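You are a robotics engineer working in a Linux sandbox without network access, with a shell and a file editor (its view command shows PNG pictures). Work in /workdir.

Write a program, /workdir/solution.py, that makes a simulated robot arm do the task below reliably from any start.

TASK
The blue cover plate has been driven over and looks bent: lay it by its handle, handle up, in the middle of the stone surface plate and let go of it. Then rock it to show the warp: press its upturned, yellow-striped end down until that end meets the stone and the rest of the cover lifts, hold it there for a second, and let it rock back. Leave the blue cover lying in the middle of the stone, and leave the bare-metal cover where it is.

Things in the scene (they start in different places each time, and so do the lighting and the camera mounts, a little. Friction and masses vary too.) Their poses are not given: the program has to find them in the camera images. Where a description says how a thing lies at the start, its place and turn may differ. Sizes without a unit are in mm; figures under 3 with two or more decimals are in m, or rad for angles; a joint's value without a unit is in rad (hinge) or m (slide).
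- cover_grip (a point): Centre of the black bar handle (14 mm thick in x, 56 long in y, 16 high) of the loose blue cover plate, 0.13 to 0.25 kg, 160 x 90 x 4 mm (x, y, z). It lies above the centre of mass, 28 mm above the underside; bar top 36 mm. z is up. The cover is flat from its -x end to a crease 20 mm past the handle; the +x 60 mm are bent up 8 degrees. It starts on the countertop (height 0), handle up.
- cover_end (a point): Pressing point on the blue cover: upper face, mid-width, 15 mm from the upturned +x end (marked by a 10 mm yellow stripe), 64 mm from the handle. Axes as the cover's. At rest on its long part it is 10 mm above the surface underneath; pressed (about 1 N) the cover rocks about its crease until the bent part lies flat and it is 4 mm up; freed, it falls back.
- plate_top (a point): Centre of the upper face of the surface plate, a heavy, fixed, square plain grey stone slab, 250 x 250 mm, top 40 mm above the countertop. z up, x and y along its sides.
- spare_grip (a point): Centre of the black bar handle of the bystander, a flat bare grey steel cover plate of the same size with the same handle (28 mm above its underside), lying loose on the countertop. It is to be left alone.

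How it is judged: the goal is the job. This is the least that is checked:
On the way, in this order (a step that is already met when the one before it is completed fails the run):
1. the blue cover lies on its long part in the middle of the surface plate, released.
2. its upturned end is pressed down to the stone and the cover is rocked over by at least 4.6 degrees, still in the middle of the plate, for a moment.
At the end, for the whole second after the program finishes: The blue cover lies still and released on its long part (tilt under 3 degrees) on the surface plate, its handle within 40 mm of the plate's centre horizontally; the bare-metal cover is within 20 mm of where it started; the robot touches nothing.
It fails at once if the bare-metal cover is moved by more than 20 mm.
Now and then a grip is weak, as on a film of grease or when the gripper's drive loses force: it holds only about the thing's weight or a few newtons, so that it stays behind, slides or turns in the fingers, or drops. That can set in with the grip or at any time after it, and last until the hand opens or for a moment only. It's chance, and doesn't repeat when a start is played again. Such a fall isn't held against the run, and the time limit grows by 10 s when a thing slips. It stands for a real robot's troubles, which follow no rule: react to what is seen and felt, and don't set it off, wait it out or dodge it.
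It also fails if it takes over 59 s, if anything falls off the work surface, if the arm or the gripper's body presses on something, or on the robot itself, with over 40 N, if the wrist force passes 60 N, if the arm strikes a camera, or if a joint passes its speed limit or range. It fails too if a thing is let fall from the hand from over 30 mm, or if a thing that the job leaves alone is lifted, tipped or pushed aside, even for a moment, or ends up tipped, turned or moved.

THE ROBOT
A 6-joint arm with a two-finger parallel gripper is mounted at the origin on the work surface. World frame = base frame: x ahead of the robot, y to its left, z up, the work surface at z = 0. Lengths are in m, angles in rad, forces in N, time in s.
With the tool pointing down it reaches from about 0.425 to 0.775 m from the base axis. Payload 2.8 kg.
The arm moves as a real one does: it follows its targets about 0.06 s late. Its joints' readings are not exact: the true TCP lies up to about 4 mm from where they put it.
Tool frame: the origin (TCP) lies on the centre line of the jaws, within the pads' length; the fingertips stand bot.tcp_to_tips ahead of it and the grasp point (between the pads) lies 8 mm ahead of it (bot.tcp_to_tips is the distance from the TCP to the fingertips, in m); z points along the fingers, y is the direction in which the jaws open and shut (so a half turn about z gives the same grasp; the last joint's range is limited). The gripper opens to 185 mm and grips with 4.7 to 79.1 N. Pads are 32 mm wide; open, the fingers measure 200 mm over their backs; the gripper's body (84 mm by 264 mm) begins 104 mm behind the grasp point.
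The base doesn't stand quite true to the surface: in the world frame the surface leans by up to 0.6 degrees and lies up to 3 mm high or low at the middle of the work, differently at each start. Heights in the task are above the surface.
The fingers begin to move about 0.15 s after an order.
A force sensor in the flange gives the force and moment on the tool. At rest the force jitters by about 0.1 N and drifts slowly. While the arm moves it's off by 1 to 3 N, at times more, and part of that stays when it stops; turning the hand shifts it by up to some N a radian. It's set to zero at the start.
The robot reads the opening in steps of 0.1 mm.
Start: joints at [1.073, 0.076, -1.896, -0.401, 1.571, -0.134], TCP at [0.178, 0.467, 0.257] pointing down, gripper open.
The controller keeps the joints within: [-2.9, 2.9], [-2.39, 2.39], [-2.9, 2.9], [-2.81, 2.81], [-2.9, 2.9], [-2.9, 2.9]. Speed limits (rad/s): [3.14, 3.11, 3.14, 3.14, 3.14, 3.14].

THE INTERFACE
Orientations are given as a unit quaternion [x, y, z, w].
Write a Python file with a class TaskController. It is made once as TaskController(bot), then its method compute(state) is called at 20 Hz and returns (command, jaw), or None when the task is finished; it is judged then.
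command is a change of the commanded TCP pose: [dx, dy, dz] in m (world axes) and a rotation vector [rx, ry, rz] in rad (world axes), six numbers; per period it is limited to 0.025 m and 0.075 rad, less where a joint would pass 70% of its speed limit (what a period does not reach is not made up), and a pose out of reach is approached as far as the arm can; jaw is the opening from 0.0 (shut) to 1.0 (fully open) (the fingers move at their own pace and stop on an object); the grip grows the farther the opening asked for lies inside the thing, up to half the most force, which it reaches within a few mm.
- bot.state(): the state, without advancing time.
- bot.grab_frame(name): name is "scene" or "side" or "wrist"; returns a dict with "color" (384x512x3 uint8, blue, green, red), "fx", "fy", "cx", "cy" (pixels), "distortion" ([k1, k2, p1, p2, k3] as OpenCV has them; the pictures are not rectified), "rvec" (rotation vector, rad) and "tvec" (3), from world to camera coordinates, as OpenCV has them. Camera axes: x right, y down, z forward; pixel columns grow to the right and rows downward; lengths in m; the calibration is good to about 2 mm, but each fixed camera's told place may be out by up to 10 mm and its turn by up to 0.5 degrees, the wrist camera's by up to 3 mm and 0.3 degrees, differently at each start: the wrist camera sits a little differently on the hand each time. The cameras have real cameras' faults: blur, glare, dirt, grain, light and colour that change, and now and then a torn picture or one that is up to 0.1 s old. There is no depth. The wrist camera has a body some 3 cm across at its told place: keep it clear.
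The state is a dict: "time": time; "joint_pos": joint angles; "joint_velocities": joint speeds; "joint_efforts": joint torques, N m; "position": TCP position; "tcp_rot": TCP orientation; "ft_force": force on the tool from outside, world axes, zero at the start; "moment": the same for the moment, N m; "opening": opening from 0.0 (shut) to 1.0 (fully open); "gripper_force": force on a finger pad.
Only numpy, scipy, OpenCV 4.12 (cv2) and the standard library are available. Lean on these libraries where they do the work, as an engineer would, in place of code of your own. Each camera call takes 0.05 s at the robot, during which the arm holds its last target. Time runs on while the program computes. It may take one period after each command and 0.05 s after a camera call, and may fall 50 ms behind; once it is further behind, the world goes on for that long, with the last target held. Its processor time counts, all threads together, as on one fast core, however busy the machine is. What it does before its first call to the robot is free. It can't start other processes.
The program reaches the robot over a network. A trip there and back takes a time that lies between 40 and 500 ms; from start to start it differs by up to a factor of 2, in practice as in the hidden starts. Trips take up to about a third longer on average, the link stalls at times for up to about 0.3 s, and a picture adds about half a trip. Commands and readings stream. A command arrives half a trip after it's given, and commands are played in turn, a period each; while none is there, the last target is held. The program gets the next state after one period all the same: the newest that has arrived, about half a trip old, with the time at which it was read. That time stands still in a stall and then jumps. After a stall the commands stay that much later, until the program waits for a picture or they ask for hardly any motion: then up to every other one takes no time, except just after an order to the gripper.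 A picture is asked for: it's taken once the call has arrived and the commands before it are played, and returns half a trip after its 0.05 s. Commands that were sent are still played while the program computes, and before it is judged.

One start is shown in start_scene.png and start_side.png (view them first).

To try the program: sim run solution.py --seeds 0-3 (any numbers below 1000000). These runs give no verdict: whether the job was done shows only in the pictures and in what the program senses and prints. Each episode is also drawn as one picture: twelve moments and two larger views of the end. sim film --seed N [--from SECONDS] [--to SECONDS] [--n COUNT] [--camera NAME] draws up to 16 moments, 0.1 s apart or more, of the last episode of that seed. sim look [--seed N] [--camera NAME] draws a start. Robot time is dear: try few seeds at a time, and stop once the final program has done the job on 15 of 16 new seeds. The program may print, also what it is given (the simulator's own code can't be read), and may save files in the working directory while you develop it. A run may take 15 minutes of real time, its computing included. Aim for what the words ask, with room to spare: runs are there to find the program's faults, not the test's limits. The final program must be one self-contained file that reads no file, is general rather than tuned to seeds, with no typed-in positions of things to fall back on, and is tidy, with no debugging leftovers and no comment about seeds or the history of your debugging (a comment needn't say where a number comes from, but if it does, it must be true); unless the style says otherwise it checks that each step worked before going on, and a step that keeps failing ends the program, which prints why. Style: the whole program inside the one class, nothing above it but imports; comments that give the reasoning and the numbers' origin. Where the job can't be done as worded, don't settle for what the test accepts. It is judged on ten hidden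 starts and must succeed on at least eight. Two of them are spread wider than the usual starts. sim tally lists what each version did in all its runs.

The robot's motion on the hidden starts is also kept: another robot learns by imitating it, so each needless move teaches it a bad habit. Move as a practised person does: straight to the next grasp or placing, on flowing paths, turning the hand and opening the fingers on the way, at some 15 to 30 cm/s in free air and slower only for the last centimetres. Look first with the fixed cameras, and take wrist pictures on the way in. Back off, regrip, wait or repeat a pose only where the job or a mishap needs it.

View /workdir/start_scene.png

View /workdir/start_side.png

```bash
cd /workdir; ls -la; sim --help; sim run --help; sim look --help; sim film --help; nproc; python3 -c "import cv2,scipy,numpy;print(cv2.__version__,scipy.__version__,numpy.__version__)"
```

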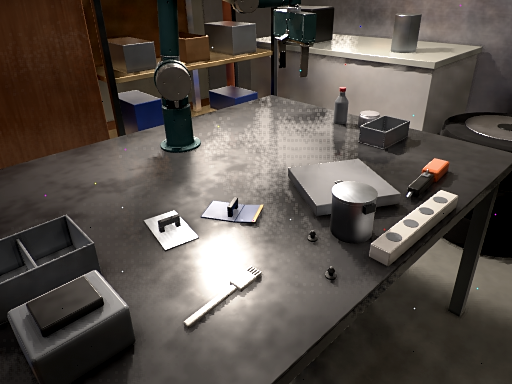

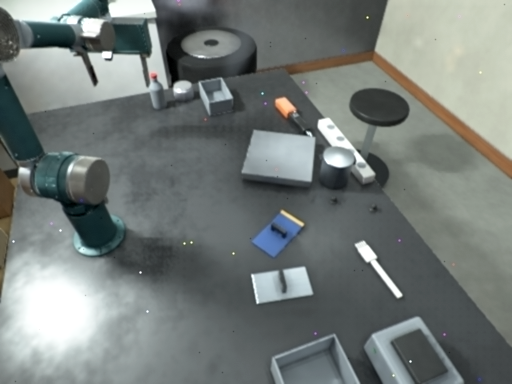

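```text
total 484
drwxr-xr-x  3 agent agent   4096 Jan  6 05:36 .
drwxr-xr-x 23 root  root    4096 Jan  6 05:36 ..
drwxr-xr-x  2 agent agent   4096 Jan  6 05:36 pics
-rw-r--r--  1 agent agent 253187 Jan  1  1970 start_scene.png
-rw-r--r--  1 agent agent 226081 Jan  1  1970 start_side.png
usage: sim [-h] {run,look,film,tally} ...

positional arguments:
  {run,look,film,tally}

options:
  -h, --help            show this help message and exit
usage: sim run [-h] [--seeds SEEDS] [--film] program

positional arguments:
  program

options:
  -h, --help     show this help message and exit
  --seeds SEEDS
  --film
usage: sim look [-h] [--seed SEED] [--camera CAMERA]

options:
  -h, --help       show this help message and exit
  --seed SEED
  --camera CAMERA
usage: sim film [-h] [--seed SEED] [--from START] [--to STOP] [--n N]
                [--camera CAMERA]

options:
  -h, --help       show this help message and exit
  --seed SEED
  --from START
  --to STOP
  --n N
  --camera CAMERA
4
4.12.0 1.16.1 2.3.5
```

```bash
cd /workdir; ls pics; for s in 1 2; do sim look --seed $s; done; sim look --seed 1 --camera wrist; sim look --seed 1 --camera side; ls -la pics .; sim tally
```

```text
picture: /workdir/pics/look_1.png
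picture: /workdir/pics/look_2.png
picture: /workdir/pics/look_3.png
picture: /workdir/pics/look_4.png
.:
total 484
drwxr-xr-x  3 agent agent   4096 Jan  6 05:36 .
drwxr-xr-x 23 root  root    4096 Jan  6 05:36 ..
drwxr-xr-x  2 agent agent   4096 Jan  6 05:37 pics
-rw-r--r--  1 agent agent 253187 Jan  1  1970 start_scene.png
-rw-r--r--  1 agent agent 226081 Jan  1  1970 start_side.png

pics:
total 988
drwxr-xr-x 2 agent agent   4096 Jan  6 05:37 .
drwxr-xr-x 3 agent agent   4096 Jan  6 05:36 ..
-rw-r--r-- 1 agent agent 266543 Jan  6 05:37 look_1.png
-rw-r--r-- 1 agent agent 258651 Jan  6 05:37 look_2.png
-rw-r--r-- 1 agent agent 249176 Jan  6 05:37 look_3.png
-rw-r--r-- 1 agent agent 219771 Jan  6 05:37 look_4.png
no runs yet
```

View /workdir/pics/look_1.png

View /workdir/pics/look_2.png

View /workdir/pics/look_3.png

View /workdir/pics/look_4.png

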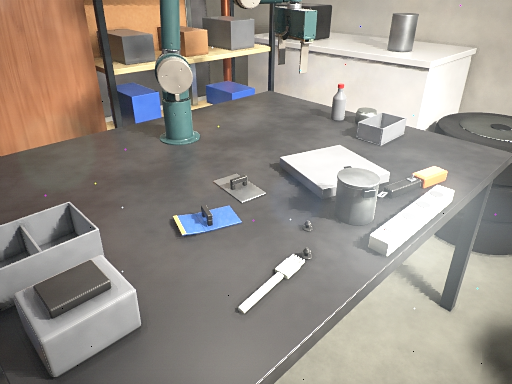

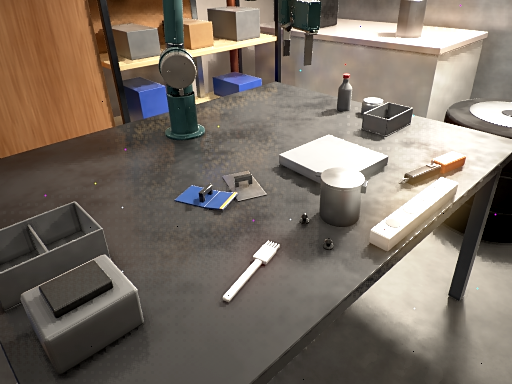

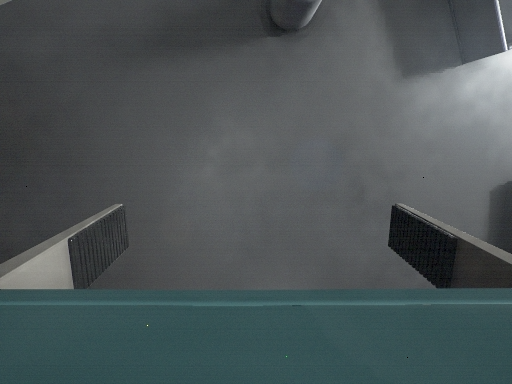

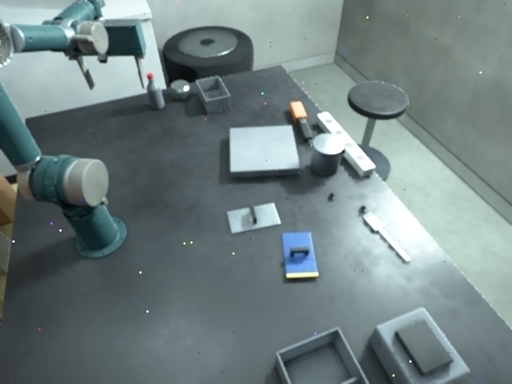

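```bash
cd /workdir; mkdir -p data; cat > probe0.py <<'E'
import numpy as np, pickle, os, time
class TaskController:
    def __init__(s,bot):
        s.bot=bot
    def compute(s,st):
        b=s.bot
        out={'st':st,'tips':b.tcp_to_tips,'f':[]}
        for n in ['scene','side','wrist','scene','side']:
            f=b.grab_frame(n); out['f'].append((n,f)); print(n,b.state()['time'])
        k=len([x for x in os.listdir('/workdir/data') if x.startswith('s')])
        nm='/workdir/data/s%02d_%d.pkl'%(k,os.getpid())
        pickle.dump(out,open(nm,'wb'))
        print(nm,st,b.tcp_to_tips,[a for a in dir(b) if a[0]!='_'])
        for n,f in out['f'][:3]: print(n,{k:v for k,v in f.items() if k!='color'})
        return None
E
time sim run probe0.py --seeds 0-1; ls data pics
```

```text
seed 0: ran (2.1 s)
  peaks (forces smoothed over 0.04 s; joint_speed as a share of its limit): {'wrist_N': 0.03, 'joint_speed': 0.0}
  printed:
    scene 0.125
    side 0.2667
    wrist 0.4583
    scene 0.6083
    side 0.7667
    /workdir/data/s01_1119.pkl {'time': 0.0, 'joint_pos': array([ 1.07299969,  0.07675095, -1.89645506, -0.40047329,  1.57080014,
           -0.1340039 ]), 'joint_velocities': array([ 8.39753181e-04, -4.28159218e-04, -2.68524346e-03, -1.50708563e-03,
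           -1.69449572e-03, -6.02364421e-06]), 'joint_efforts': array([-2.19549497e-02, -2.78517598e+01,  1.80463301e+01, -5.41584662e+00,
           -3.24497365e-03,  6.51539359e-03]), 'position': array([0.17767685, 0.4668874 , 0.25670875]), 'tcp_rot': array([ 8.23352913e-01,  5.67528893e-01, -8.64296931e-04,  4.36351540e-04]), 'ft_force': array([0., 0., 0.]), 'moment': array([-6.37246636e-05, -8.96626376e-04,  5.42378620e-04]), 'gripper_force': 0.0, 'opening': 1.0000270885253006} 0.019 ['IKError', 'grab_frame', 'state', 'tcp_to_tips']
    scene {'fx': 383.36, 'fy': 383.36, 'cx': 257.02, 'cy': 168.45999999999998, 'distortion': array([ 0.16, -0.22,  0.  ,  0.  ,  0.  ]), 'rvec': array([ 1.91557204,  0.83166428, -0.49516423]), 'tvec': array([-0.3033071 , -0.13013349,  1.57050757])}
    side {'fx': 350.6773333333333, 'fy': 350.6773333333333, 'cx': 255.5, 'cy': 191.5, 'distortion': array([-0.05,  0.06,  0.  ,  0.  ,  0.  ]), 'rvec': array([ 2.36219327, -0.40318702,  0.15854402]), 'tvec': array([-0.50466601,  0.11796774,  1.11037867])}
    wrist {'fx': 312.49600000000004, 'fy': 311.656, 'cx': 249.044, 'cy': 191.284, 'distortion': array([-0.05347,  0.06018,  0.00025,  0.00041, -0.01989]), 'rvec': array([-2.88472444,  0.53326001,  0.05507729]), 'tvec': array([0.00886008, 0.46190462, 0.55660724])}
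seed 1: ran (2.1 s)
  peaks (forces smoothed over 0.04 s; joint_speed as a share of its limit): {'wrist_N': 0.03, 'joint_speed': 0.0}
  printed:
    scene 0.1167
    side 0.2917
    wrist 0.45
    scene 0.6083
    side 0.7667
    /workdir/data/s00_1118.pkl {'time': 0.0, 'joint_pos': array([ 1.07300703,  0.07674719, -1.89645936, -0.40047732,  1.57080296,
           -0.13399891]), 'joint_velocities': array([-2.80558377e-04,  3.92620063e-04, -1.79221402e-03, -7.53371227e-07,
            2.03092557e-03,  1.25728050e-03]), 'joint_efforts': array([-1.61033595e-01, -2.75772198e+01,  1.81176367e+01, -5.42794446e+00,
            7.33451194e-03,  1.52106401e-02]), 'position': array([0.17767254, 0.4668886 , 0.25670946]), 'tcp_rot': array([ 8.23352247e-01,  5.67529862e-01, -8.63374636e-04,  4.34308746e-04]), 'ft_force': array([0., 0., 0.]), 'moment': array([0.01039241, 0.00692787, 0.00391597]), 'gripper_force': 0.0, 'opening': 1.0000270885253006} 0.019 ['IKError', 'grab_frame', 'state', 'tcp_to_tips']
    scene {'fx': 383.36, 'fy': 383.36, 'cx': 257.02, 'cy': 168.45999999999998, 'distortion': array([ 0.16, -0.22,  0.  ,  0.  ,  0.  ]), 'rvec': array([ 1.89182277,  0.80501381, -0.50077491]), 'tvec': array([-0.31414477, -0.12768392,  1.56665486])}
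    side {'fx': 350.6773333333333, 'fy': 350.6773333333333, 'cx': 255.5, 'cy': 191.5, 'distortion': array([-0.05,  0.06,  0.  ,  0.  ,  0.  ]), 'rvec': array([ 2.37353782, -0.45156815,  0.13456816]), 'tvec': array([-0.49731338,  0.14147462,  1.1138688 ])}
    wrist {'fx': 312.49600000000004, 'fy': 311.656, 'cx': 249.044, 'cy': 191.284, 'distortion': array([-0.05347,  0.06018,  0.00025,  0.00041, -0.01989]), 'rvec': array([-2.88473179,  0.53325337,  0.05507695]), 'tvec': array([0.00886098, 0.46190626, 0.55660685])}
2 run
data:
s00_1118.pkl
s01_1119.pkl

pics:
look_1.png
look_2.png
look_3.png
look_4.png

real	0m3.270s
user	0m0.019s
sys	0m0.014s
```

```bash
cd /workdir; sed -i "s/^        print(nm.*/        print(nm)/; /for n,f in out/d; s/; print(n,b.state()\['time'\])//" probe0.py; sed -i "s/return None/print(b.state()['time']); return None/" probe0.py;  sim run probe0.py --seeds 2-23 | grep -v peaks | tr '\n' ' '; ls data pics
cat > mont.py <<'E'
import pickle,glob,cv2,numpy as np
fs=sorted(glob.glob('data/s*.pkl'))
for cam,i,box in (('scene',0,(120,100,480,300)),('side',1,(140,100,420,340))):
    ims=[]
    for k,f in enumerate(fs):
        im=pickle.load(open(f,'rb'))['f'][i][1]['color'][box[1]:box[3],box[0]:box[2]].copy()
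        cv2.putText(im,str(k),(3,15),0,.5,(0,255,255));ims.append(im)
    n=4 if i==0 else 6
    cv2.imwrite('m_%s.png'%cam,np.vstack([np.hstack(ims[j:j+n]) for j in range(0,len(ims)-n+1,n)]))
E
python3 mont.py
```

```text
seed 2: ran (1.93 s)   printed:     /workdir/data/s02_1704.pkl     0.6083 seed 3: ran (2.0 s)   printed:     /workdir/data/s03_1706.pkl     0.675 seed 4: ran (2.14 s)   printed:     /workdir/data/s04_1707.pkl     0.8 seed 5: ran (1.98 s)   printed:     /workdir/data/s05_1709.pkl     0.6583 seed 6: ran (2.03 s)   printed:     /workdir/data/s06_2605.pkl     0.7 seed 7: ran (2.17 s)   printed:     /workdir/data/s07_2828.pkl     0.8333 seed 8: ran (1.92 s)   printed:     /workdir/data/s08_2831.pkl     0.5917 seed 9: ran (1.95 s)   printed:     /workdir/data/s09_2832.pkl     0.625 seed 10: ran (1.97 s)   printed:     /workdir/data/s10_3659.pkl     0.65 seed 11: ran (2.01 s)   printed:     /workdir/data/s11_3925.pkl     0.675 seed 12: ran (1.91 s)   printed:     /workdir/data/s12_3955.pkl     0.5917 seed 13: ran (1.95 s)   printed:     /workdir/data/s13_3959.pkl     0.625 seed 14: ran (1.92 s)   printed:     /workdir/data/s14_4692.pkl     0.6 seed 15: ran (2.06 s)   printed:     /workdir/data/s15_5047.pkl     0.725 seed 16: ran (2.1 s)   printed:     /workdir/data/s16_5077.pkl     0.7667 seed 17: ran (1.87 s)   printed:     /workdir/data/s17_5093.pkl     0.5583 seed 18: ran (2.06 s)   printed:     /workdir/data/s18_5933.pkl     0.725 seed 19: ran (2.26 s)   printed:     /workdir/data/s19_6129.pkl     0.925 seed 20: ran (2.15 s)   printed:     /workdir/data/s21_6200.pkl     0.8167 seed 21: ran (1.97 s)   printed:     /workdir/data/s20_6223.pkl     0.65 seed 22: ran (2.0 s)   printed:     /workdir/data/s22_6930.pkl     0.675 seed 23: ran (1.91 s)   printed:     /workdir/data/s23_7288.pkl     0.5833 22 run data:
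s00_1118.pkl
s01_1119.pkl
s02_1704.pkl
s03_1706.pkl
s04_1707.pkl
s05_1709.pkl
s06_2605.pkl
s07_2828.pkl
s08_2831.pkl
s09_2832.pkl
s10_3659.pkl
s11_3925.pkl
s12_3955.pkl
s13_3959.pkl
s14_4692.pkl
s15_5047.pkl
s16_5077.pkl
s17_5093.pkl
s18_5933.pkl
s19_6129.pkl
s20_6223.pkl
s21_6200.pkl
s22_6930.pkl
s23_7288.pkl

pics:
look_1.png
look_2.png
look_3.png
look_4.png
```

View /workdir/m_scene.png

View /workdir/m_side.png

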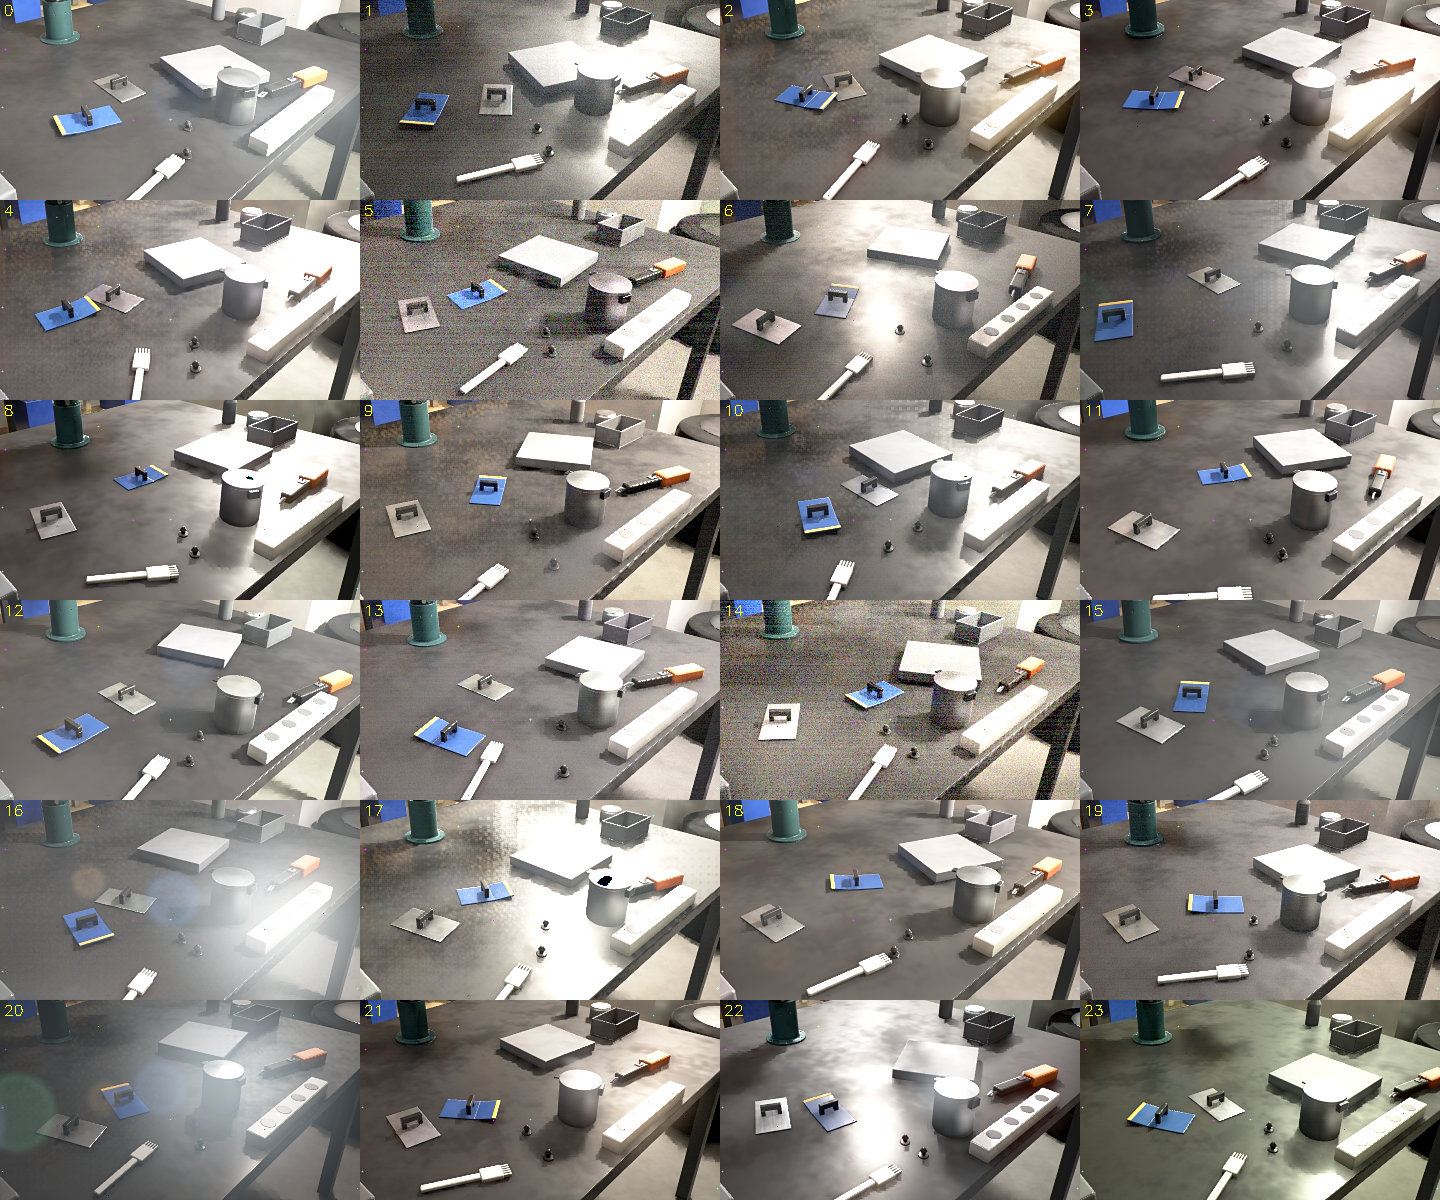

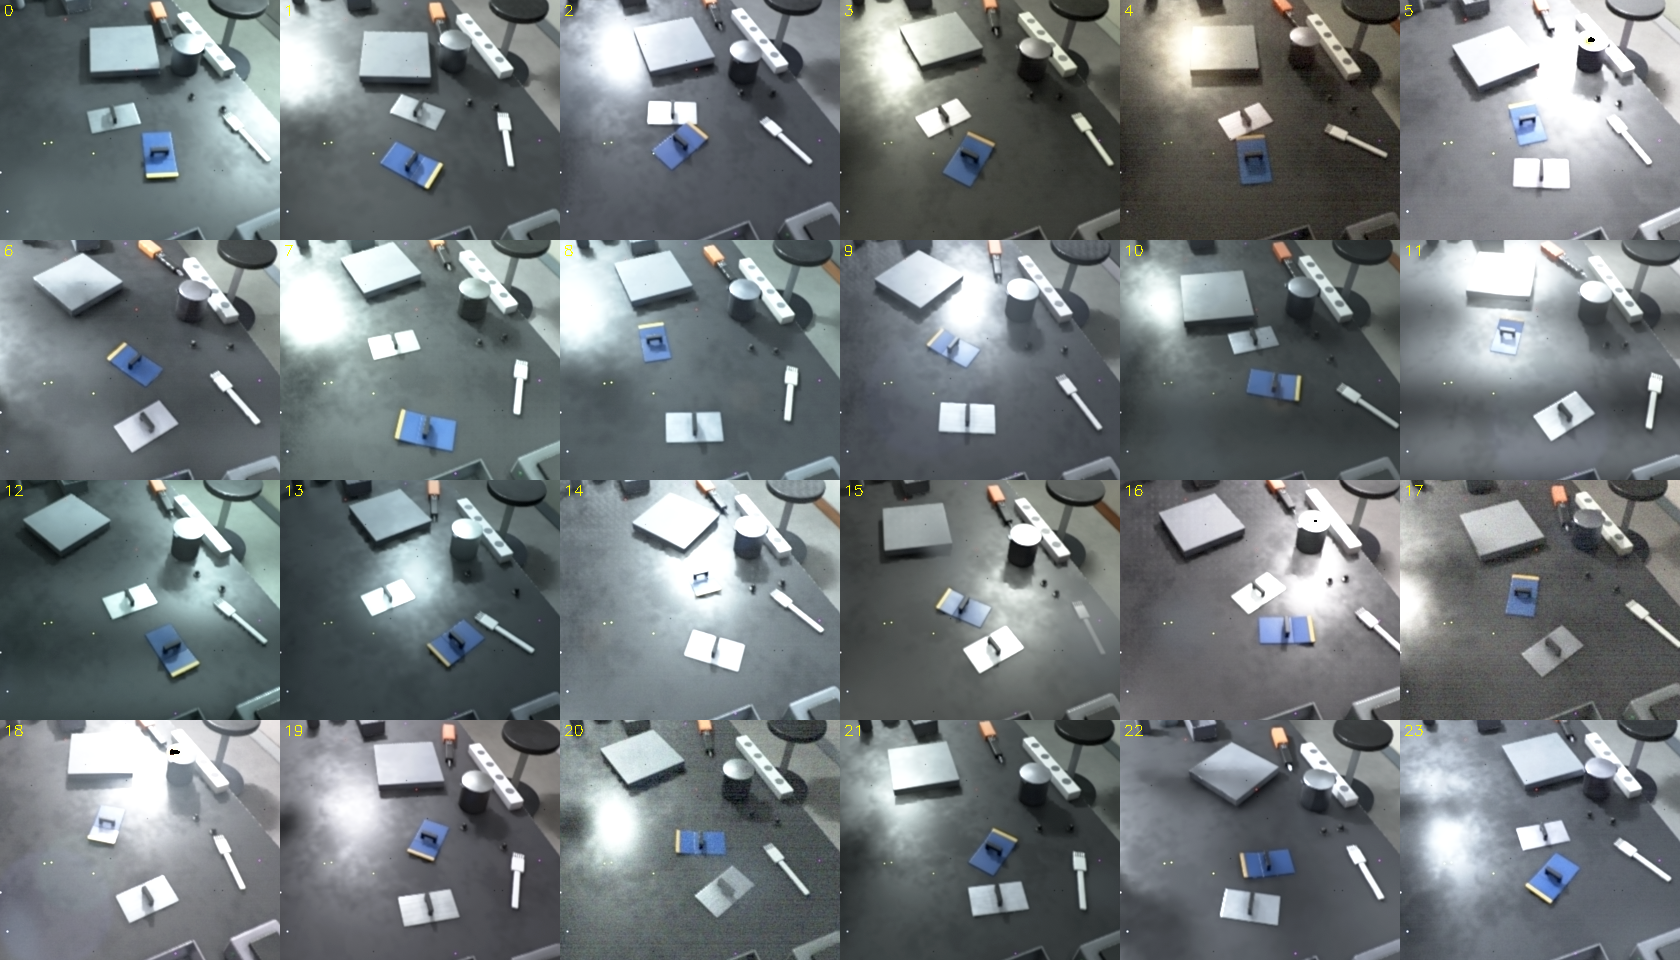

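```bash
cd /workdir; cat > geo.py <<'E'
import pickle,glob,cv2,numpy as np
from scipy.spatial.transform import Rotation as R
np.set_printoptions(precision=4,suppress=True)
fs=sorted(glob.glob('data/s*.pkl'))
def K(f): return np.array([[f['fx'],0,f['cx']],[0,f['fy'],f['cy']],[0,0,1]])
for f in fs[:3]:
    d=pickle.load(open(f,'rb')); st=d['st']; Rt=R.from_quat(st['tcp_rot']).as_matrix()
    for n,fr in d['f'][:3]:
        Rc=cv2.Rodrigues(fr['rvec'])[0]; c=-Rc.T@fr['tvec']; print(n,c)
    print(Rt.T@(c-st['position'])); print(Rt.T@Rc.T); print(Rt)
rows=[]
for k in (0,14,17,18):
    d=pickle.load(open(fs[k],'rb')); r=[]
    for n,fr in d['f'][:2]:
        X,Y=np.meshgrid(np.arange(0,1.1,.0025),np.arange(.7,-.7,-.0025))
        P=np.c_[X.ravel(),Y.ravel(),np.full(X.size,.04)]
        uv=cv2.projectPoints(P,fr['rvec'],fr['tvec'],K(fr),fr['distortion'])[0].reshape(*X.shape,2).astype('f4')
        o=cv2.remap(fr['color'],uv,None,1)
        for g in range(0,560,40): o[g,::4]=(0,255,0)
        for g in range(0,440,40): o[::4,g]=(0,255,0)
        r.append(o)
    rows.append(np.hstack(r))
cv2.imwrite('o.png',np.vstack([np.hstack(rows[:2]),np.hstack(rows[2:])]))
E
python3 geo.py
```

View /workdir/o.png

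```text
scene [ 1.2714 -0.7956  0.5655]
side [ 0.2607 -0.7817  0.9105]
wrist [0.1944 0.5339 0.4476]
[ 0.0683 -0.0083 -0.191 ]
[[-0.0017 -0.9783 -0.2074]
 [ 1.     -0.0019  0.0008]
 [-0.0012 -0.2074  0.9783]]
[[ 0.3558  0.9346 -0.0009]
 [ 0.9346 -0.3558 -0.0017]
 [-0.0019 -0.0003 -1.    ]]
scene [ 1.2623 -0.7791  0.6123]
side [ 0.2537 -0.801   0.8919]
wrist [0.1944 0.5339 0.4476]
[ 0.0683 -0.0083 -0.191 ]
[[-0.0017 -0.9783 -0.2074]
 [ 1.     -0.0019  0.0008]
 [-0.0012 -0.2074  0.9783]]
[[ 0.3558  0.9346 -0.0009]
 [ 0.9346 -0.3558 -0.0017]
 [-0.0019 -0.0003 -1.    ]]
scene [ 1.2792 -0.7704  0.5914]
side [ 0.249  -0.7822  0.9246]
wrist [0.1944 0.5339 0.4476]
[ 0.0683 -0.0083 -0.191 ]
[[-0.0017 -0.9783 -0.2074]
 [ 1.     -0.0019  0.0008]
 [-0.0012 -0.2074  0.9783]]
[[ 0.3558  0.9346 -0.0009]
 [ 0.9346 -0.3558 -0.0017]
 [-0.0019 -0.0003 -1.    ]]
```

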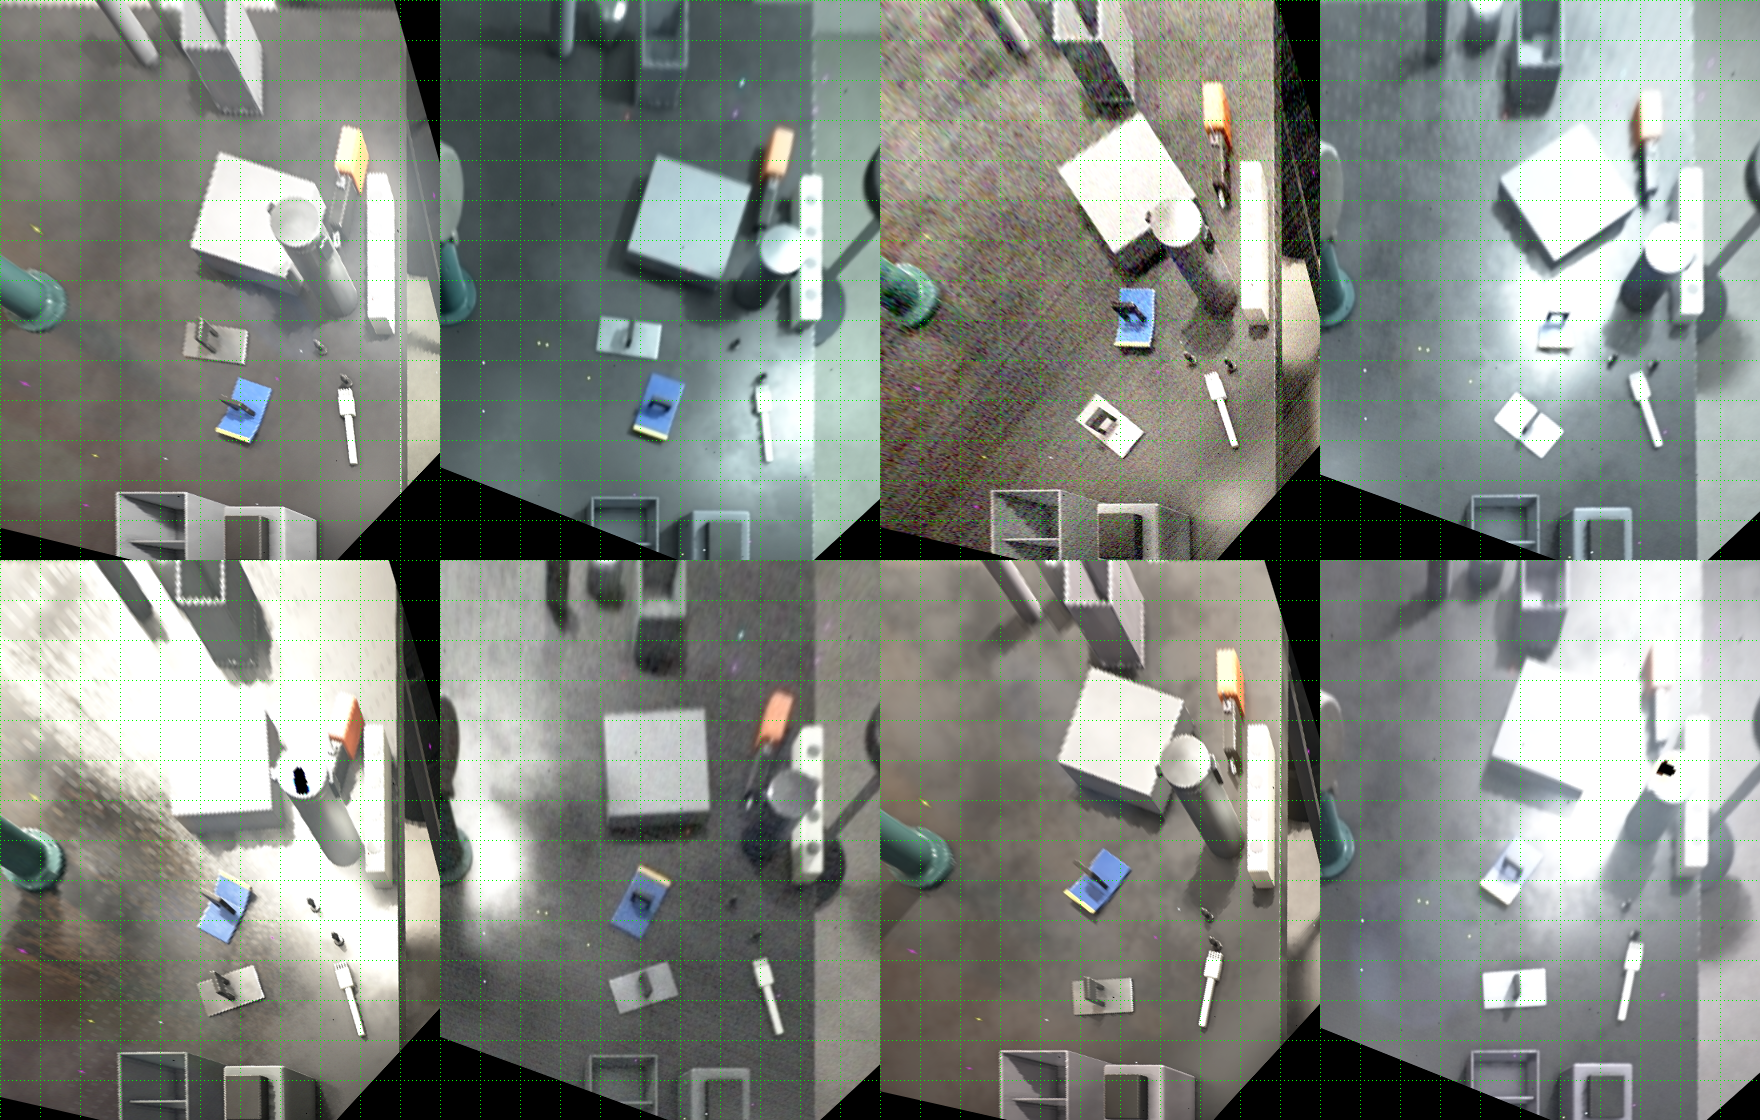

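```bash
cd /workdir; cat > per.py <<'E'
import cv2, numpy as np
from scipy.spatial.transform import Rotation
class P:
    STONE_SIDE=.25; STONE_TOP=.04
    def view(self,f):
        R=cv2.Rodrigues(np.asarray(f['rvec'],float))[0]
        lab=cv2.cvtColor(cv2.medianBlur(f['color'],3),cv2.COLOR_BGR2Lab).astype(np.float32)
        return dict(R=R,t=np.asarray(f['tvec'],float).ravel(),K=np.array([[f['fx'],0,f['cx']],[0,f['fy'],f['cy']],[0,0,1]]),dist=np.asarray(f['distortion'],float),lab=lab,clear=np.ones(lab.shape[:2],np.uint8))
    def top_view(self,v,centre,z,cell,n):
        corner=np.array([centre[0]-cell*(n-1)/2,centre[1]-cell*(n-1)/2,z])
        H=np.column_stack([v['R'][:,0]*cell,v['R'][:,1]*cell,v['R']@corner+v['t']])
        m=cv2.initUndistortRectifyMap(v['K'],v['dist'],np.linalg.inv(H),np.eye(3),(n,n),cv2.CV_32FC1)
        return cv2.remap(v['lab'],*m,cv2.INTER_LINEAR,borderMode=cv2.BORDER_REPLICATE),cv2.remap(v['clear'],*m,cv2.INTER_NEAREST)
    def agree(self,scores,slack):
        k=np.ones((2*slack+1,)*2,np.uint8)
        total=sum(np.stack([cv2.dilate(s,k) for s in cam])+.1*cam for cam in scores)
        a,r,c=np.unravel_index(total.argmax(),total.shape)
        out=[]
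        r0,c0=max(r-slack,0),max(c-slack,0)
        for cam in scores:
            w=cam[a,r0:r+slack+1,c0:c+slack+1]
            _,best,_,(x,y)=cv2.minMaxLoc(w)
            out.append((c0+x,r0+y,best))
        return a,np.array(out)
    def search_cover(self,views,centre,z,span,cell=.005):
        n=int(span/cell)|1
        g=np.arange(-22,23)*cell
        X,Y=np.meshgrid(g,g)
        yaws=np.radians(np.arange(0,360,10))
        T=[]
        for a in yaws:
            x=X*np.cos(a)+Y*np.sin(a);y=np.abs(-X*np.sin(a)+Y*np.cos(a))
            blue=(x>-.08)&(x<.066)&(y<.045); stripe=(x>=.069)&(x<.084)&(y<.045)
            ring=(np.abs(x)<.098)&(y<.063)&~((np.abs(x)<.084)&(y<.045))
            T.append((-1.*blue/blue.sum()+.75*ring/ring.sum()+.25*stripe/stripe.sum()).astype('f4'))
        S=[]
        for v in views:
            lab,ok=self.top_view(v,centre,z,cell,n)
            b=lab[...,2]-np.median(lab[...,2][ok>0]); b=np.tanh(b/25)*ok
            S.append(np.stack([cv2.filter2D(b,-1,t) for t in T]))
        a,pk=self.agree(S,3)
        w=np.maximum(pk[:,2],1e-3)**2
        return centre+(w@pk[:,:2]/w.sum()-(n-1)/2)*cell,yaws[a],pk
    def search_stone(self,views,centre,span,cell,yaws,slack):
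        n=int(span/cell)|1; h=int(round(.125/cell)); mid=(n-1)/2
        S=[]
        for v in views:
            lab,ok=self.top_view(v,centre,self.STONE_TOP,cell,n)
            L=cv2.GaussianBlur(lab[...,0],(0,0),1.)
            ok=cv2.erode(ok,np.ones((5,5),np.uint8))
            gx=cv2.Sobel(L,-1,1,0,scale=1/8)*ok; gy=cv2.Sobel(L,-1,0,1,scale=1/8)*ok
            G=np.dstack([gx,gy])/(np.hypot(gx,gy)+4)[...,None]
            out=[]
            for a in yaws:
                M=cv2.getRotationMatrix2D((mid,mid),np.degrees(a),1)
                r=cv2.transform(cv2.warpAffine(G,M,(n,n)),M[:,:2])
                ex=cv2.blur(r[...,0],(1,2*h-1)); ey=cv2.blur(r[...,1],(2*h-1,1))
                s=np.zeros((n,n),'f4')
                s[h:-h,h:-h]=(ex[h:-h,:-2*h]-ex[h:-h,2*h:]+ey[:-2*h,h:-h]-ey[2*h:,h:-h])/4
                out.append(cv2.warpAffine(s,M,(n,n),flags=cv2.INTER_LINEAR|cv2.WARP_INVERSE_MAP))
            S.append(np.stack(out))
        a,pk=self.agree(S,slack)
        w=np.maximum(pk[:,2],1e-3)**2
        return centre+(w@pk[:,:2]/w.sum()-mid)*cell,yaws[a],pk
if __name__=='__main__':
    import pickle,glob,time
    cv2.setNumThreads(1)
    np.set_printoptions(precision=3,suppress=True,linewidth=200)
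    p=P();ims=[]
    for k,f in enumerate(sorted(glob.glob('data/s*.pkl'))):
        d=pickle.load(open(f,'rb'));t=time.time()
        vs=[p.view(x[1]) for x in d['f'][:2]]
        c,a,pk=p.search_cover(vs,np.array([.55,0]),.005,1.1);t1=time.time()
        s,b,pk2=p.search_stone(vs,np.array([.55,0]),1.2,.005,np.radians(np.arange(0,90,3)),3)
        print(k,c,round(np.degrees(a)),pk.ravel(),s,round(np.degrees(b)),pk2.ravel(),'%.2f %.2f'%(t1-t,time.time()-t1))
        fr=d['f'][1][1];im=fr['color'].copy()
        for cc,aa,hx,hy,z in((c,a,.08,.045,.005),(s,b,.125,.125,.04)):
            Q=Rotation.from_euler('z',aa).apply([[hx,hy,0],[-hx,hy,0],[-hx,-hy,0],[hx,-hy,0]])+[*cc,z]
            uv=cv2.projectPoints(Q,fr['rvec'],fr['tvec'],vs[1]['K'],vs[1]['dist'])[0]
            cv2.polylines(im,[uv.round().astype('i4')],False,(0,0,255))
        ims.append(im[100:340,140:420])
    cv2.imwrite('o.png',np.vstack([np.hstack(ims[j:j+6]) for j in range(0,24,6)]))
E
python3 per.py
```

View /workdir/o.png

```text
0 [ 0.565 -0.295] 250 [114.     51.      0.879 112.     51.      0.874] [0.624 0.159] 72 [136.    153.      0.706 134.    151.      0.87 ] 0.48 0.08
1 [ 0.463 -0.298] 310 [91.    52.     0.781 94.    49.     0.876] [0.574 0.147] 69 [122.    153.      0.538 126.    148.      0.844] 0.34 0.08
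2 [ 0.478 -0.237] 20 [94.    62.     0.755 97.    63.     0.759] [0.611 0.195] 0 [130.    159.      0.725 134.    159.      0.772] 0.34 0.08
3 [ 0.473 -0.283] 40 [95.    53.     0.858 94.    54.     0.757] [0.558 0.237] 6 [122.    167.      0.802 121.    168.      0.789] 0.33 0.08
4 [ 0.465 -0.283] 80 [92.    54.     0.919 95.    52.     0.649] [0.506 0.204] 75 [110.    162.      0.728 113.    159.      0.593] 0.34 0.08
5 [ 0.512 -0.133] 80 [103.     83.      0.872 101.     84.      0.589] [0.515 0.189] 6 [113.    157.      0.794 113.    159.      0.689] 0.34 0.08
6 [ 0.536 -0.15 ] 120 [105.     80.      0.472 108.     80.      0.836] [0.449 0.283] 24 [ 98.    176.      0.651 101.    177.      0.851] 0.33 0.08
7 [ 0.448 -0.388] 150 [88.    33.     0.77  91.    32.     0.855] [0.555 0.342] 6 [120.    190.      0.813 122.    187.      0.837] 0.33 0.08
8 [ 0.463 -0.025] 80 [ 95.    105.      0.866  89.    105.      0.73 ] [0.543 0.286] 3 [122.    176.      0.71  116.    178.      0.826] 0.31 0.07
9 [ 0.495 -0.062] 130 [99.    98.     0.901 99.    96.     0.431] [0.475 0.288] 33 [105.    178.      0.872 105.    177.      0.797] 0.30 0.07
10 [ 0.577 -0.24 ] 330 [115.     62.      0.818 116.     62.      0.759] [0.51 0.18] 81 [112.    156.      0.836 112.    156.      0.722] 0.32 0.07
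11 [ 0.466 -0.013] 60 [ 93.    107.      0.938  95.    111.      0.314] [0.535 0.28 ] 66 [117.    175.      0.885 117.    180.      0.434] 0.32 0.07
12 [ 0.578 -0.341] 270 [117.     41.      0.825 113.     43.      0.632] [0.454 0.301] 21 [104.    177.      0.794  98.    183.      0.827] 0.31 0.07
13 [ 0.605 -0.328] 200 [121.     44.      0.91  121.     45.      0.681] [0.61  0.293] 9 [133.    178.      0.783 131.    179.      0.846] 0.32 0.07
14 [ 0.6   -0.045] 270 [120.    101.      0.775 120.     98.      0.104] [0.618 0.235] 33 [133.    169.      0.732 134.    165.      0.737] 0.29 0.07
15 [ 0.513 -0.152] 130 [103.     80.      0.848 102.     79.      0.557] [0.47  0.263] 81 [105.    173.      0.846 103.    172.      0.809] 0.29 0.07
16 [ 0.578 -0.298] 340 [115.     52.      0.713 116.     49.      0.787] [0.457 0.239] 12 [102.    169.      0.778 101.    167.      0.868] 0.31 0.07
17 [ 0.515 -0.13 ] 60 [104.     84.      0.781 102.     84.      0.721] [0.541 0.195] 3 [119.    159.      0.481 118.    159.      0.856] 0.30 0.07
18 [ 0.499 -0.059] 230 [100.     98.      0.926  96.    102.      0.179] [0.598 0.279] 69 [130.    175.      0.845 128.    178.      0.487] 0.31 0.07
19 [ 0.573 -0.12 ] 230 [113.     86.      0.879 117.     86.      0.736] [0.616 0.252] 81 [131.    171.      0.729 135.    170.      0.835] 0.32 0.07
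20 [ 0.55  -0.155] 160 [108.     81.      0.537 111.     78.      0.801] [0.493 0.313] 12 [108.    186.      0.736 109.    180.      0.858] 0.32 0.07
21 [ 0.565 -0.2  ] 40 [113.     70.      0.905 113.     70.      0.715] [0.468 0.26 ] 84 [105.    172.      0.846 102.    172.      0.797] 0.32 0.07
22 [ 0.541 -0.213] 170 [107.     68.      0.588 109.     67.      0.771] [0.585 0.225] 27 [127.    165.      0.561 127.    165.      0.809] 0.31 0.07
23 [ 0.512 -0.297] 210 [102.     51.      0.897 103.     50.      0.88 ] [0.67  0.207] 0 [145.    162.      0.787 143.    161.      0.842] 0.32 0.07
```

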